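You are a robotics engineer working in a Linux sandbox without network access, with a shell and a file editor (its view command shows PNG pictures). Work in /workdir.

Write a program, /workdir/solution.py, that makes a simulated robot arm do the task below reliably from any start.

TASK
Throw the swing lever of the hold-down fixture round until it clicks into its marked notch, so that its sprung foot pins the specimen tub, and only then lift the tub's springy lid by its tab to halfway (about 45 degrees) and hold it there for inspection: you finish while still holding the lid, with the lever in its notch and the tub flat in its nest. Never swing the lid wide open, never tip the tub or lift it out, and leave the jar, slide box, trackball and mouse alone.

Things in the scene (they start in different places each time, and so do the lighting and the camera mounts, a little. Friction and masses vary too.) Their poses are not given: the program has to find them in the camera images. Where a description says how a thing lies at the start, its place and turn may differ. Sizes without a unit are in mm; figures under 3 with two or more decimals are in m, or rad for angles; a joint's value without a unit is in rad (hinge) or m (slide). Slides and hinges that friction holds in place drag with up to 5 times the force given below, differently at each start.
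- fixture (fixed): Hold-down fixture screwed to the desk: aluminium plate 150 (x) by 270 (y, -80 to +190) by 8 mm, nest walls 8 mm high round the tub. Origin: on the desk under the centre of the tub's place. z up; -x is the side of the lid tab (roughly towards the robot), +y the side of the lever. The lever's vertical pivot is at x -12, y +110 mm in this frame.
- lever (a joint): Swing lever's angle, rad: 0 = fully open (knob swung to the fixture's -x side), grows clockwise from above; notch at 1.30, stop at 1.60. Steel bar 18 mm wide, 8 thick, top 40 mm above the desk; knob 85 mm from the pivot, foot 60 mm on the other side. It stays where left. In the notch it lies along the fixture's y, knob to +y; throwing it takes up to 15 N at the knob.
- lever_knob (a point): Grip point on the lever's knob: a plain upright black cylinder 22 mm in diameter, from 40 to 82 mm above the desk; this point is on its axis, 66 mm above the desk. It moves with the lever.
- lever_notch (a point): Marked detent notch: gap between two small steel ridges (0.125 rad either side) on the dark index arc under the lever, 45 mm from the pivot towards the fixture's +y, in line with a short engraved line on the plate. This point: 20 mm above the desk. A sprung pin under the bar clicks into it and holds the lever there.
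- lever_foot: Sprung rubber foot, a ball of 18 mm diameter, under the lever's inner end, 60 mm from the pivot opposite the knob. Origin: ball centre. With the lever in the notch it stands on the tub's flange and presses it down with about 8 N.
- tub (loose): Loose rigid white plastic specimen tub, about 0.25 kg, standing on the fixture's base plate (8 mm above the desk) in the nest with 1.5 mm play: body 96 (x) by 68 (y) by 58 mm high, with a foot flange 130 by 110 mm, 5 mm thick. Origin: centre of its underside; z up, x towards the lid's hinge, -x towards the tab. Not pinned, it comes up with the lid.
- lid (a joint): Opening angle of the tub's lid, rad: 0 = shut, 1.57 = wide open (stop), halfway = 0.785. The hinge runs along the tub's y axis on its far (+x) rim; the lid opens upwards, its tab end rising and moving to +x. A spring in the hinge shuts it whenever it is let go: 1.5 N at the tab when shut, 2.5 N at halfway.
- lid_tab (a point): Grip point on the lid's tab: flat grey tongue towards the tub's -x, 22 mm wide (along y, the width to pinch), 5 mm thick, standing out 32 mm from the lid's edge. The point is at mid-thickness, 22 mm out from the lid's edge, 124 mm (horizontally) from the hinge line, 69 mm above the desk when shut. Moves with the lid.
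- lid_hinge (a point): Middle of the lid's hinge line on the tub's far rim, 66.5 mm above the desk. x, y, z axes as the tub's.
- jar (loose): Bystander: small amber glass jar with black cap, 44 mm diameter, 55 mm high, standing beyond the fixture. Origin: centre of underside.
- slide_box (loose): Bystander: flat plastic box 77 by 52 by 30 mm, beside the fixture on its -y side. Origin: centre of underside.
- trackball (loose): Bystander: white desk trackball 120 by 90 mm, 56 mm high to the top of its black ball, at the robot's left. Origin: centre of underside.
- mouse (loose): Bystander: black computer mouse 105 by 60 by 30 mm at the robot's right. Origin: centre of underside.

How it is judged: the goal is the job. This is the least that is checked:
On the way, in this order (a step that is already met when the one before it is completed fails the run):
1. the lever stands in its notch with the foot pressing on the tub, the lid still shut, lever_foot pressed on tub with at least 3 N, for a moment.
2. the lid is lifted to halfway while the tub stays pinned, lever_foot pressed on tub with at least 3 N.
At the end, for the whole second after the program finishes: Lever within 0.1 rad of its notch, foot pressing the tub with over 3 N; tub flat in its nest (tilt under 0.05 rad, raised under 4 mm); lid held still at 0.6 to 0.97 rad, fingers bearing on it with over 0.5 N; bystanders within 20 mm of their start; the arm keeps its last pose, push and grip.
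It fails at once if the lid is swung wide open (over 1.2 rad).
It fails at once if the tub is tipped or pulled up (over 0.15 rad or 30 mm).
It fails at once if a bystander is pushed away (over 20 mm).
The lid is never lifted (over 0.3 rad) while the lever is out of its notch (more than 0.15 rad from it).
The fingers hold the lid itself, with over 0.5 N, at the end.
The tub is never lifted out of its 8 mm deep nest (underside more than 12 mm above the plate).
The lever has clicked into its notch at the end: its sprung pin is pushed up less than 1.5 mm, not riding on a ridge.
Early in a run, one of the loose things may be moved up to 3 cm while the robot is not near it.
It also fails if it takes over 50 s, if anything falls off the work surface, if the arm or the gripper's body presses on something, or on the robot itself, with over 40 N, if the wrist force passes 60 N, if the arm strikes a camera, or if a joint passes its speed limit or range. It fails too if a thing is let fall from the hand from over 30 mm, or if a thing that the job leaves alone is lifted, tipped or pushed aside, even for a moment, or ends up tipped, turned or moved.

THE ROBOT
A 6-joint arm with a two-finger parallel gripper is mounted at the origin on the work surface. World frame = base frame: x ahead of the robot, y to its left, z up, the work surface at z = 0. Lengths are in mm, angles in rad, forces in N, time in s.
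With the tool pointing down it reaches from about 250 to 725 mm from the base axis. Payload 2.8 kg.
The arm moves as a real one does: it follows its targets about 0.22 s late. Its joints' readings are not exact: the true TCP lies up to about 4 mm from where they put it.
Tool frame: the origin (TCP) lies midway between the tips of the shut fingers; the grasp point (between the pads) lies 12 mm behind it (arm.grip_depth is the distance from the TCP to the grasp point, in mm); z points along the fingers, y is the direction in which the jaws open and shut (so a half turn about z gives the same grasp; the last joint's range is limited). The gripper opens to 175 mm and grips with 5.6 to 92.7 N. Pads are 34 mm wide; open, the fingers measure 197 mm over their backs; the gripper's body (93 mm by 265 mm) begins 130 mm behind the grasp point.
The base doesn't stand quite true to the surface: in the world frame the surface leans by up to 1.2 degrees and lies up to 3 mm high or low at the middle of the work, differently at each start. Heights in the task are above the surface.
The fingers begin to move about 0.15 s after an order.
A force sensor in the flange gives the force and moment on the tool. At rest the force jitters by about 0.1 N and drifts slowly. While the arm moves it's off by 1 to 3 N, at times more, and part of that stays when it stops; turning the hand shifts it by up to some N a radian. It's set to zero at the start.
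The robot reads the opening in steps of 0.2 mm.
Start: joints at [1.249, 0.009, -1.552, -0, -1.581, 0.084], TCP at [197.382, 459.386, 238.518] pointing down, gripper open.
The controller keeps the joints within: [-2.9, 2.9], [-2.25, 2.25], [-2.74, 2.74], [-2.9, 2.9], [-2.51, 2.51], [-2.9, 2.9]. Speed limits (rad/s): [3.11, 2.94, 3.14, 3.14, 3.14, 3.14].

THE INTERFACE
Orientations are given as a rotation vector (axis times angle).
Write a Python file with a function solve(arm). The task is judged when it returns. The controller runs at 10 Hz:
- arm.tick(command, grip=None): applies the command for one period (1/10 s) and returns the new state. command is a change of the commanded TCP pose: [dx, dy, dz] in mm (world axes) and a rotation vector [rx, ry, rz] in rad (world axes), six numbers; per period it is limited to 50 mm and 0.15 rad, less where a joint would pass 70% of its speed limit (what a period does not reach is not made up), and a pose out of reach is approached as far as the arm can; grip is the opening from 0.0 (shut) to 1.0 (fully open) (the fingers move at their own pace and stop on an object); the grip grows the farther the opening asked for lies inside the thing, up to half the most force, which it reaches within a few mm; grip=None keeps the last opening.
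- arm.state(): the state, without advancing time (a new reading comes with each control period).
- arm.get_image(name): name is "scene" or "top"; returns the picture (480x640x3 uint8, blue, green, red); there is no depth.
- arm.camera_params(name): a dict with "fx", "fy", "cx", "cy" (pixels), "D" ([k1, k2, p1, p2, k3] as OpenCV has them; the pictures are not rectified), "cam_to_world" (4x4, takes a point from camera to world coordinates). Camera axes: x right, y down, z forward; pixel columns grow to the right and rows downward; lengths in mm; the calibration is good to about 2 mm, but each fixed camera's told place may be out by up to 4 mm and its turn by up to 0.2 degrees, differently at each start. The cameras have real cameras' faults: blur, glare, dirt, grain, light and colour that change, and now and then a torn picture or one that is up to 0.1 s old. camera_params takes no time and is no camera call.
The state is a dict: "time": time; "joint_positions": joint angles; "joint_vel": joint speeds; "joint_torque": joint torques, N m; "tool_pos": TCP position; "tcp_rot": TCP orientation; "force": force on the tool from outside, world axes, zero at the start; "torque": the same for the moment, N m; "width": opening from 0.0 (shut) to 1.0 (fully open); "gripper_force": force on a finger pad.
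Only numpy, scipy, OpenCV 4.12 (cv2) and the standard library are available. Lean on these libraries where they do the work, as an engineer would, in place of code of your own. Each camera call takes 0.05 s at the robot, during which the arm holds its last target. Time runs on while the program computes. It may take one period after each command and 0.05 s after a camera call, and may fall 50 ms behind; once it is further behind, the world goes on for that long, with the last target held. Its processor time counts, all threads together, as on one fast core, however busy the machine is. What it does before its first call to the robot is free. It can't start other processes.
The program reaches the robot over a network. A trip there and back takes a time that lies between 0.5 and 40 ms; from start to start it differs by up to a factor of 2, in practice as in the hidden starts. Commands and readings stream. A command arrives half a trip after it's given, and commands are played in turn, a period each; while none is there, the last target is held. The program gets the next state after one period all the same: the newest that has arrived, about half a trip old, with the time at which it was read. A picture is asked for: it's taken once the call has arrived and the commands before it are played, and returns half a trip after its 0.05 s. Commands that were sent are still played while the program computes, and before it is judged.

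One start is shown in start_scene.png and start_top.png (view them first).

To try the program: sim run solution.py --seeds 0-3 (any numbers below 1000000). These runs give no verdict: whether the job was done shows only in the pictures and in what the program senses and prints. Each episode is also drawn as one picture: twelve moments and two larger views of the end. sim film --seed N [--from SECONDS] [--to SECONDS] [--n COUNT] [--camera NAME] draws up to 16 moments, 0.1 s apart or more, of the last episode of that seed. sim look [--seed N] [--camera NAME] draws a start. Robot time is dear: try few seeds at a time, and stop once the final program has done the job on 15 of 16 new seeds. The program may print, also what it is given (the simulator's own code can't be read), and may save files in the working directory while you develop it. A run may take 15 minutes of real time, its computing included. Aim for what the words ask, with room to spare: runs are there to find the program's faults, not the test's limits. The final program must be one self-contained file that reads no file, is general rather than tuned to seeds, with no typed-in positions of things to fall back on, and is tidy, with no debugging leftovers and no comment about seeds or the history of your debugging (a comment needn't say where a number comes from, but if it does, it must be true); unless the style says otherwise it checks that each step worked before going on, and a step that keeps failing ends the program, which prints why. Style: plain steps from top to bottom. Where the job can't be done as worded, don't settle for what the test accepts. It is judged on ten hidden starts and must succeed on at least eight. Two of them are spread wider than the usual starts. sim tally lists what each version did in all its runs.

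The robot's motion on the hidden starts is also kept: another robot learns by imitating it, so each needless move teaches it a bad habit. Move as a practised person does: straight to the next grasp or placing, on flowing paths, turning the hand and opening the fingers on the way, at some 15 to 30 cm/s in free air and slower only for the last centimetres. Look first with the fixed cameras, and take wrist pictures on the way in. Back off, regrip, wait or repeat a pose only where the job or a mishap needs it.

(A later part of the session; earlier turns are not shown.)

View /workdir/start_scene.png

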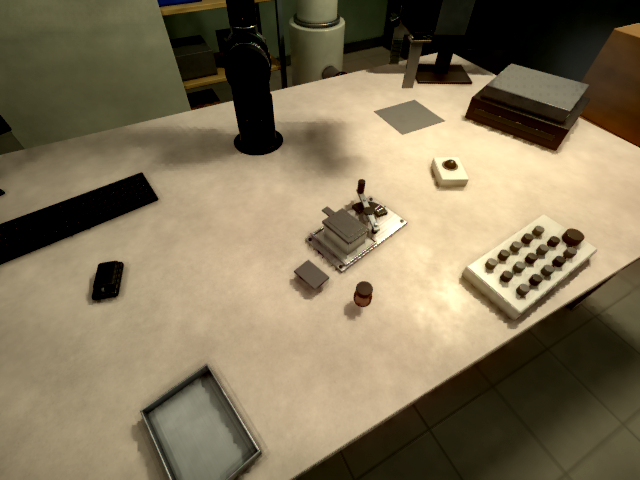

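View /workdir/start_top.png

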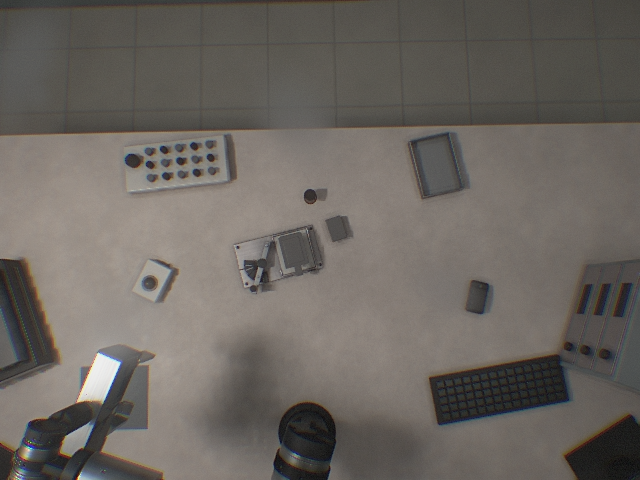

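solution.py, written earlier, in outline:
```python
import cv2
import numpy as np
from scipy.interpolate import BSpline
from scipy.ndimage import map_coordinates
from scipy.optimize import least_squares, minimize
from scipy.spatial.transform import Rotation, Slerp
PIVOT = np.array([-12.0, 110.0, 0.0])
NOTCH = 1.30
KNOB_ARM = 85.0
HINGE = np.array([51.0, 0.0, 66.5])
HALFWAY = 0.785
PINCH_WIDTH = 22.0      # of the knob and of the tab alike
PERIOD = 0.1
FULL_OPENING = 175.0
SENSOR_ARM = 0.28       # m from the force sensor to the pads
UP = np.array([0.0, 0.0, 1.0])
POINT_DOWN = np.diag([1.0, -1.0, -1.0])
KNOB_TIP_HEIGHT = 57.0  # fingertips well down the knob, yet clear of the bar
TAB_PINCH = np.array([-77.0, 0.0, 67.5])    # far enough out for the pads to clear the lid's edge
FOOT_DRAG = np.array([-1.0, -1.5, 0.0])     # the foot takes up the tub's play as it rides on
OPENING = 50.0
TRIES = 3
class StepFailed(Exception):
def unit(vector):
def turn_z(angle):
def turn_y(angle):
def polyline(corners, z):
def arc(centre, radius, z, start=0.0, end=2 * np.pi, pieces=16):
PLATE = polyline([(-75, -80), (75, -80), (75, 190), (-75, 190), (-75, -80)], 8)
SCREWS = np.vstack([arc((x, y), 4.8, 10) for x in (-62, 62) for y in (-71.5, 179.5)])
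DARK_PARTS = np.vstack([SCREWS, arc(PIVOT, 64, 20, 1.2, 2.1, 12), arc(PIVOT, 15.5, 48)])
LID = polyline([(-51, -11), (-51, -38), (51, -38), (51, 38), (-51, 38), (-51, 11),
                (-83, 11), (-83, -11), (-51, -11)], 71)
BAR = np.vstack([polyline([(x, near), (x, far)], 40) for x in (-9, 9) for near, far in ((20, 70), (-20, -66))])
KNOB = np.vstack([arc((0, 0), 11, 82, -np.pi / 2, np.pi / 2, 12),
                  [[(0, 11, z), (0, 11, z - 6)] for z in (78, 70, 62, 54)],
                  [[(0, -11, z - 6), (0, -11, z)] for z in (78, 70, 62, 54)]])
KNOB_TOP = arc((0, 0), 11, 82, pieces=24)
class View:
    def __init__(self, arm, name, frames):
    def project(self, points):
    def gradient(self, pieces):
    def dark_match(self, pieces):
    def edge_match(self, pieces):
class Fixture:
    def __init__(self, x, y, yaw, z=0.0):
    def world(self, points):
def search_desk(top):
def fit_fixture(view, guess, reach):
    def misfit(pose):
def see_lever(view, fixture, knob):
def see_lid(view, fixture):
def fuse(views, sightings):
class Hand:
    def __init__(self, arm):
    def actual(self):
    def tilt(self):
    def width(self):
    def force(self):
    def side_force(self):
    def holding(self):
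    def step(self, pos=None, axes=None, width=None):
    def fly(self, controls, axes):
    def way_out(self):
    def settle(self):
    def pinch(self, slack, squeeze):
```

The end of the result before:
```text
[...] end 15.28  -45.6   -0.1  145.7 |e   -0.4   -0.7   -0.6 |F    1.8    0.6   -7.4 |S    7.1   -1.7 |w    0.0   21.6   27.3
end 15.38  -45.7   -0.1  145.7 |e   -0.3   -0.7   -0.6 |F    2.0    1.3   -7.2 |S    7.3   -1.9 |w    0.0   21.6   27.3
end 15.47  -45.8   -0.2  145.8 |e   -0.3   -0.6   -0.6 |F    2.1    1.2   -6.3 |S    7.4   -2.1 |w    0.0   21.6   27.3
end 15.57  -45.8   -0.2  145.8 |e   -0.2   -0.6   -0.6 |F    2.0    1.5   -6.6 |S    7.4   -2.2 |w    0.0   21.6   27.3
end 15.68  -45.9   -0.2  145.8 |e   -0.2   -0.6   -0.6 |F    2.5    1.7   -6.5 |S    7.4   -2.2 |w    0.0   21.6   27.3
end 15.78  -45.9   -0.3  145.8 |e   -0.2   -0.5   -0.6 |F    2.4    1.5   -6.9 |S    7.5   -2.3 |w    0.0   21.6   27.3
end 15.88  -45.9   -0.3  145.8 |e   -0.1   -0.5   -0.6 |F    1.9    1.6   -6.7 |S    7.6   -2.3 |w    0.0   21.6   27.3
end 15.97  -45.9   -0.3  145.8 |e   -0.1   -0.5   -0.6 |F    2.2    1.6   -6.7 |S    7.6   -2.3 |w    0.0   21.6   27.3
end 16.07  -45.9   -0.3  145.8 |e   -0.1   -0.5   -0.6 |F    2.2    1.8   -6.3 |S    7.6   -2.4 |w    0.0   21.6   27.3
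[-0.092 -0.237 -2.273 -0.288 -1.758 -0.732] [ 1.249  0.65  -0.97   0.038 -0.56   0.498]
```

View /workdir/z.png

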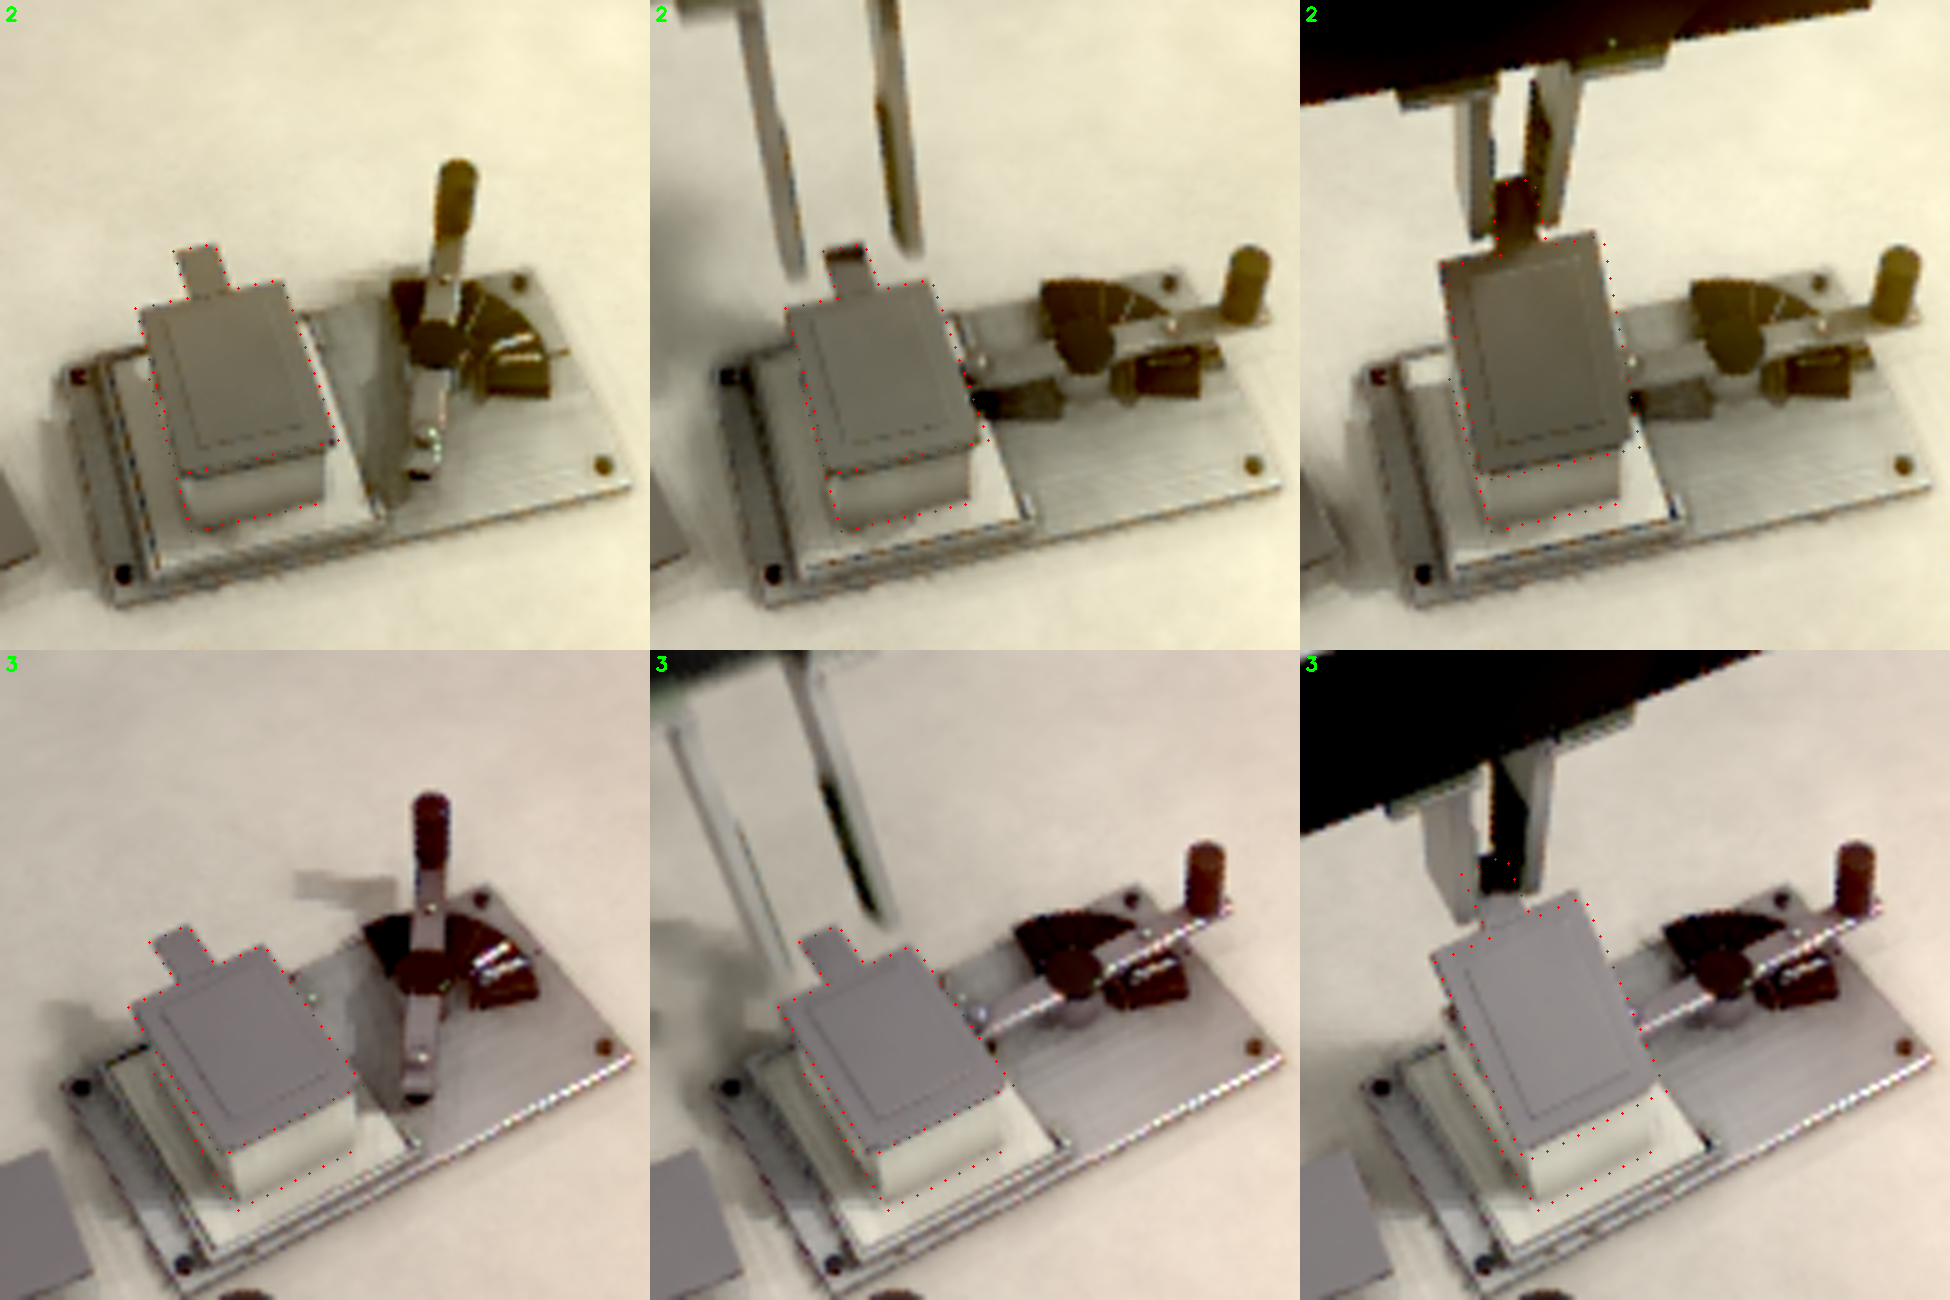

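```bash
cd /workdir; cat > rad.py <<'E'
import pickle,sys,numpy as np
from solution import *
cols=[]
for k in sys.argv[1:]:
    D=pickle.load(open(f'data/run{k}.pkl','rb'));f=dict(D['calls'])['throw_lever'];A=turn_z(f[3]);h=f[:3]+A@(HINGE+FOOT_DRAG)
    def S(s):
        M=Rotation.from_rotvec(s['tcp_rot']).as_matrix();return np.cross(s['torque']@M,UP)[:2]/.28,M[2,0]
    up=S([l for l in D['log'] if l[0]=='reach_tab'][0][3])[0]
    L=[l for l in D['log'] if l[0] in('lift_lid','end')];s0,t0=S(L[0][3]);o=[]
    for ph,p,g,s in L[4:-4]:
        a=(s['tool_pos']-h)@A;c=(p-h)@A;x,t=S(s);x=x-up-(s0-up)/t0*t
        o.append('ang%5.2f tilt%5.2f rc%6.1f ra%6.1f S%5.1f%5.1f Fz%5.1f'%(np.arctan2(a[2],-a[0]),np.arcsin(t0)-np.arcsin(t),np.hypot(c[0],c[2]),np.hypot(a[0],a[2]),*x,s['force'][2]-L[0][3]['force'][2]))
    cols.append(o)
import itertools
for r in itertools.zip_longest(*cols,fillvalue=' '*58):print(' | '.join(r))
E
python3 rad.py 1 2 3
python3 - <<'E'
import pickle,numpy as np
np.set_printoptions(precision=3,suppress=True,linewidth=200)
for l in pickle.load(open('/workdir/data/run2.pkl','rb'))['log'][-32:-6]:print(l[3]['joint_vel'],l[3]['joint_torque'].round(1))
E
```

```text
ang-0.07 tilt 0.00 rc 124.5 ra 124.2 S  0.0 -0.1 Fz  0.1 | ang-0.07 tilt 0.00 rc 122.4 ra 122.2 S -0.1  3.8 Fz  0.2 | ang-0.07 tilt 0.00 rc 122.8 ra 122.6 S  0.1  0.0 Fz  0.4
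ang-0.07 tilt 0.00 rc 124.5 ra 124.2 S  0.0  0.0 Fz  0.2 | ang-0.07 tilt 0.00 rc 122.4 ra 122.2 S -0.6  4.7 Fz  2.7 | ang-0.07 tilt-0.00 rc 122.8 ra 122.6 S -2.0  3.4 Fz  1.4
ang-0.07 tilt 0.00 rc 124.5 ra 124.2 S -1.1  4.5 Fz  1.5 | ang-0.07 tilt 0.00 rc 122.2 ra 122.2 S -0.9  3.0 Fz  1.9 | ang-0.07 tilt-0.00 rc 122.7 ra 122.6 S -0.6  2.5 Fz  1.3
ang-0.07 tilt 0.00 rc 124.5 ra 124.2 S -1.6  6.9 Fz  2.8 | ang-0.07 tilt 0.00 rc 122.1 ra 122.2 S  1.1  2.8 Fz  4.1 | ang-0.07 tilt 0.00 rc 122.6 ra 122.6 S  2.9  1.8 Fz  3.0
ang-0.07 tilt 0.00 rc 124.4 ra 124.1 S -2.4  5.0 Fz  2.6 | ang-0.06 tilt 0.01 rc 121.8 ra 122.3 S  2.8  2.1 Fz -1.8 | ang-0.07 tilt 0.01 rc 122.2 ra 122.7 S  6.4 -4.5 Fz -1.5
ang-0.07 tilt 0.00 rc 124.4 ra 124.2 S  0.4  1.6 Fz  5.1 | ang-0.04 tilt 0.03 rc 121.5 ra 122.2 S  0.6 -0.6 Fz -1.2 | ang-0.05 tilt 0.03 rc 121.7 ra 122.7 S  4.9 -3.8 Fz -1.9
ang-0.07 tilt 0.01 rc 124.2 ra 124.3 S  1.0  1.5 Fz -1.4 | ang-0.01 tilt 0.06 rc 121.3 ra 122.1 S -0.9 -2.7 Fz -2.3 | ang-0.02 tilt 0.06 rc 121.2 ra 122.6 S  2.6 -2.1 Fz -1.1
ang-0.05 tilt 0.03 rc 123.9 ra 124.3 S  0.4  1.9 Fz -1.1 | ang 0.02 tilt 0.10 rc 121.2 ra 121.9 S -2.4 -4.3 Fz -0.8 | ang 0.01 tilt 0.09 rc 120.8 ra 122.5 S -0.0  0.1 Fz -1.2
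ang-0.02 tilt 0.06 rc 123.7 ra 124.3 S -1.0  0.8 Fz -2.3 | ang 0.07 tilt 0.15 rc 121.1 ra 121.8 S -3.3 -4.5 Fz -0.5 | ang 0.05 tilt 0.14 rc 120.7 ra 122.4 S -2.2  1.6 Fz -0.1
ang 0.02 tilt 0.10 rc 123.6 ra 124.4 S -1.9 -0.0 Fz -1.9 | ang 0.12 tilt 0.20 rc 121.1 ra 121.5 S -3.6 -3.7 Fz  0.0 | ang 0.10 tilt 0.19 rc 120.6 ra 122.2 S -3.6  2.0 Fz -0.1
ang 0.06 tilt 0.14 rc 123.5 ra 124.4 S -2.7 -0.5 Fz -1.3 | ang 0.18 tilt 0.26 rc 121.2 ra 121.3 S -3.4 -2.4 Fz -0.3 | ang 0.16 tilt 0.25 rc 120.6 ra 122.1 S -4.4  1.7 Fz  0.5
ang 0.12 tilt 0.20 rc 123.5 ra 124.5 S -3.7 -1.1 Fz -0.4 | ang 0.24 tilt 0.32 rc 121.2 ra 121.1 S -3.0 -1.1 Fz -0.5 | ang 0.22 tilt 0.32 rc 120.7 ra 121.9 S -4.5  1.0 Fz  2.5
ang 0.17 tilt 0.26 rc 123.4 ra 124.5 S -4.6 -1.2 Fz -0.5 | ang 0.31 tilt 0.38 rc 121.2 ra 120.8 S -2.4  0.0 Fz -0.5 | ang 0.29 tilt 0.38 rc 120.8 ra 121.7 S -4.6  0.0 Fz  1.5
ang 0.24 tilt 0.32 rc 123.4 ra 124.6 S -5.3 -1.1 Fz  0.4 | ang 0.37 tilt 0.45 rc 121.2 ra 120.6 S -1.9  0.6 Fz -0.3 | ang 0.35 tilt 0.44 rc 120.9 ra 121.5 S -4.5 -0.9 Fz  0.5
ang 0.30 tilt 0.38 rc 123.5 ra 124.6 S -5.9 -1.0 Fz  0.8 | ang 0.44 tilt 0.51 rc 121.1 ra 120.4 S -1.5  0.8 Fz -1.1 | ang 0.41 tilt 0.51 rc 121.0 ra 121.3 S -4.3 -1.5 Fz  2.3
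ang 0.36 tilt 0.45 rc 123.5 ra 124.6 S -6.2 -0.8 Fz  1.1 | ang 0.50 tilt 0.57 rc 121.0 ra 120.2 S -1.2  1.1 Fz -1.1 | ang 0.47 tilt 0.57 rc 121.1 ra 121.2 S -4.2 -2.1 Fz  3.3
ang 0.43 tilt 0.51 rc 123.5 ra 124.5 S -6.5 -0.6 Fz  2.8 | ang 0.55 tilt 0.63 rc 120.9 ra 120.0 S -1.2  1.2 Fz -0.7 | ang 0.53 tilt 0.62 rc 121.2 ra 121.1 S -4.1 -2.3 Fz  1.7
ang 0.49 tilt 0.57 rc 123.6 ra 124.4 S -6.5 -0.4 Fz  2.6 | ang 0.60 tilt 0.67 rc 120.8 ra 119.9 S -1.3  1.2 Fz  0.2 | ang 0.58 tilt 0.67 rc 121.2 ra 120.9 S -4.1 -2.5 Fz  2.4
ang 0.54 tilt 0.63 rc 123.6 ra 124.3 S -6.9 -0.4 Fz  4.2 | ang 0.64 tilt 0.72 rc 120.7 ra 119.7 S -1.7  0.9 Fz  0.2 | ang 0.62 tilt 0.71 rc 121.3 ra 120.8 S -4.2 -2.3 Fz  3.1
ang 0.59 tilt 0.68 rc 123.5 ra 124.3 S -7.5 -0.4 Fz  4.3 | ang 0.67 tilt 0.75 rc 120.6 ra 119.6 S -2.2  0.8 Fz  1.0 | ang 0.65 tilt 0.75 rc 121.4 ra 120.8 S -4.4 -2.1 Fz  3.8
ang 0.63 tilt 0.72 rc 123.5 ra 124.3 S -8.0 -0.6 Fz  5.0 | ang 0.69 tilt 0.77 rc 120.6 ra 119.6 S -2.5  0.7 Fz  2.6 | ang 0.67 tilt 0.77 rc 121.4 ra 120.7 S -4.5 -2.0 Fz  2.7
ang 0.66 tilt 0.75 rc 123.5 ra 124.3 S -8.8 -0.7 Fz  6.9 | ang 0.70 tilt 0.78 rc 120.6 ra 119.5 S -0.9  0.3 Fz -0.1 | ang 0.68 tilt 0.78 rc 121.5 ra 120.7 S -2.9 -2.1 Fz  1.3
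ang 0.68 tilt 0.77 rc 123.6 ra 124.4 S -9.2 -0.9 Fz  6.8 | ang 0.71 tilt 0.78 rc 120.5 ra 119.5 S  2.4 -0.1 Fz -4.4 | ang 0.70 tilt 0.78 rc 121.5 ra 120.7 S -0.2 -1.3 Fz -2.4
ang 0.70 tilt 0.78 rc 123.6 ra 124.4 S -8.6 -0.9 Fz  7.0 | ang 0.72 tilt 0.78 rc 120.5 ra 120.4 S  5.4 -1.4 Fz -7.2 | ang 0.71 tilt 0.78 rc 121.5 ra 121.0 S  4.2 -0.7 Fz -8.1
ang 0.70 tilt 0.79 rc 123.6 ra 124.4 S -7.3 -0.6 Fz  5.5 | ang 0.72 tilt 0.78 rc 120.5 ra 120.5 S  5.5 -1.6 Fz -7.1 | ang 0.71 tilt 0.78 rc 121.5 ra 121.2 S  4.5 -0.7 Fz -7.9
ang 0.71 tilt 0.79 rc 123.5 ra 124.3 S -6.5 -0.5 Fz  4.3 | ang 0.72 tilt 0.79 rc 120.5 ra 120.6 S  5.6 -1.8 Fz -6.9 | ang 0.71 tilt 0.78 rc 121.5 ra 121.3 S  4.7 -0.8 Fz -7.8
ang 0.71 tilt 0.79 rc 123.5 ra 124.3 S -6.2 -0.4 Fz  3.4 | ang 0.72 tilt 0.79 rc 120.5 ra 120.7 S  5.7 -1.9 Fz -6.1 | ang 0.71 tilt 0.78 rc 121.5 ra 121.4 S  4.7 -0.9 Fz -7.8
ang 0.71 tilt 0.79 rc 123.5 ra 124.3 S -6.2 -0.4 Fz  3.5 | ang 0.72 tilt 0.79 rc 120.5 ra 120.7 S  5.7 -2.0 Fz -6.3 | ang 0.71 tilt 0.79 rc 121.5 ra 121.5 S  4.8 -1.0 Fz -7.3
ang 0.71 tilt 0.79 rc 123.5 ra 124.3 S -6.2 -0.5 Fz  3.4 | ang 0.72 tilt 0.79 rc 120.5 ra 120.7 S  5.8 -2.1 Fz -6.2 | ang 0.71 tilt 0.79 rc 121.5 ra 121.5 S  4.9 -0.9 Fz -7.3
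ang 0.71 tilt 0.79 rc 123.5 ra 124.3 S -6.1 -0.5 Fz  3.4 |                                                            |                                                           
ang 0.71 tilt 0.79 rc 123.5 ra 124.3 S -6.2 -0.4 Fz  3.4 |                                                            |                                                           
ang 0.71 tilt 0.79 rc 123.5 ra 124.3 S -6.3 -0.4 Fz  3.5 |                                                            |                                                           
[-0.005 -0.    -0.002 -0.001  0.002 -0.001] [-4.5 -5.7 19.6 -2.4  3.8  0.3]
[-0.004  0.001 -0.001 -0.     0.    -0.001] [-6.1 -4.  22.1 -1.6  3.4 -0.1]
[-0.013  0.023  0.045  0.075 -0.043 -0.091] [-7.7  0.6 36.   1.   0.2 -0.4]
[-0.035  0.083  0.199  0.204 -0.235 -0.207] [-7.7  2.5 37.2  1.  -0.5 -0.4]
[-0.057  0.156  0.337  0.288 -0.39  -0.302] [-9.5  2.8 37.4  0.3 -0.2 -0.3]
[-0.076  0.235  0.47   0.34  -0.533 -0.364] [-11.2   3.6  39.   -0.3  -0.1  -0.2]
[-0.096  0.321  0.601  0.355 -0.665 -0.382] [-12.1   3.5  39.4  -0.9   0.1  -0.1]
[-0.107  0.409  0.717  0.337 -0.771 -0.367] [-12.    2.6  39.4  -1.1   0.3  -0.1]
[-0.118  0.493  0.818  0.299 -0.849 -0.332] [-11.3   0.9  39.1  -1.    0.4  -0.1]
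[-0.119  0.571  0.9    0.258 -0.9   -0.288] [-10.2  -1.7  38.6  -0.6   0.3  -0. ]
[-0.117  0.636  0.971  0.221 -0.933 -0.245] [-9.1 -5.2 37.9 -0.2  0.1 -0. ]
[-0.113  0.691  1.018  0.185 -0.945 -0.203] [-8.2 -9.5 37.   0.3 -0.3 -0. ]
[-0.106  0.726  1.048  0.155 -0.939 -0.166] [ -7.6 -14.4  36.    0.5  -0.7  -0. ]
[-0.094  0.741  1.055  0.128 -0.915 -0.132] [ -7.4 -19.8  34.8   0.7  -1.    0. ]
[-0.083  0.735  1.038  0.108 -0.871 -0.102] [ -7.2 -25.8  33.4   0.8  -1.4   0. ]
[-0.071  0.704  0.988  0.089 -0.804 -0.077] [ -7.  -32.1  31.7   0.8  -1.5   0.1]
[-0.059  0.64   0.9    0.073 -0.712 -0.055] [ -7.  -38.8  29.6   0.8  -1.6   0.1]
[-0.044  0.543  0.764  0.056 -0.588 -0.037] [ -7.  -45.8  27.    0.7  -1.5   0.1]
[-0.032  0.409  0.573  0.04  -0.433 -0.023] [ -7.  -52.8  23.9   0.7  -1.3   0.1]
[-0.018  0.242  0.339  0.023 -0.251 -0.014] [ -7.1 -55.6  23.    0.6  -1.2   0.1]
[-0.008  0.091  0.142  0.012 -0.099  0.   ] [ -7.1 -52.4  26.    0.6  -2.   -0. ]
[-0.002  0.023  0.053  0.007 -0.03  -0.001] [ -7.8 -44.8  29.5   0.4  -3.5  -0.1]
[-0.001  0.004  0.005 -0.002 -0.007 -0.   ] [ -9.  -43.   31.3  -0.1  -4.9  -0.1]
[-0.001  0.003  0.002 -0.    -0.003 -0.   ] [ -9.2 -42.9  31.3  -0.2  -5.   -0.1]
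[-0.     0.     0.    -0.    -0.004  0.   ] [ -9.2 -42.9  31.2  -0.3  -5.   -0.1]
[ 0.     0.001  0.001  0.001 -0.003  0.   ] [ -9.3 -42.8  31.2  -0.4  -5.   -0.1]
```

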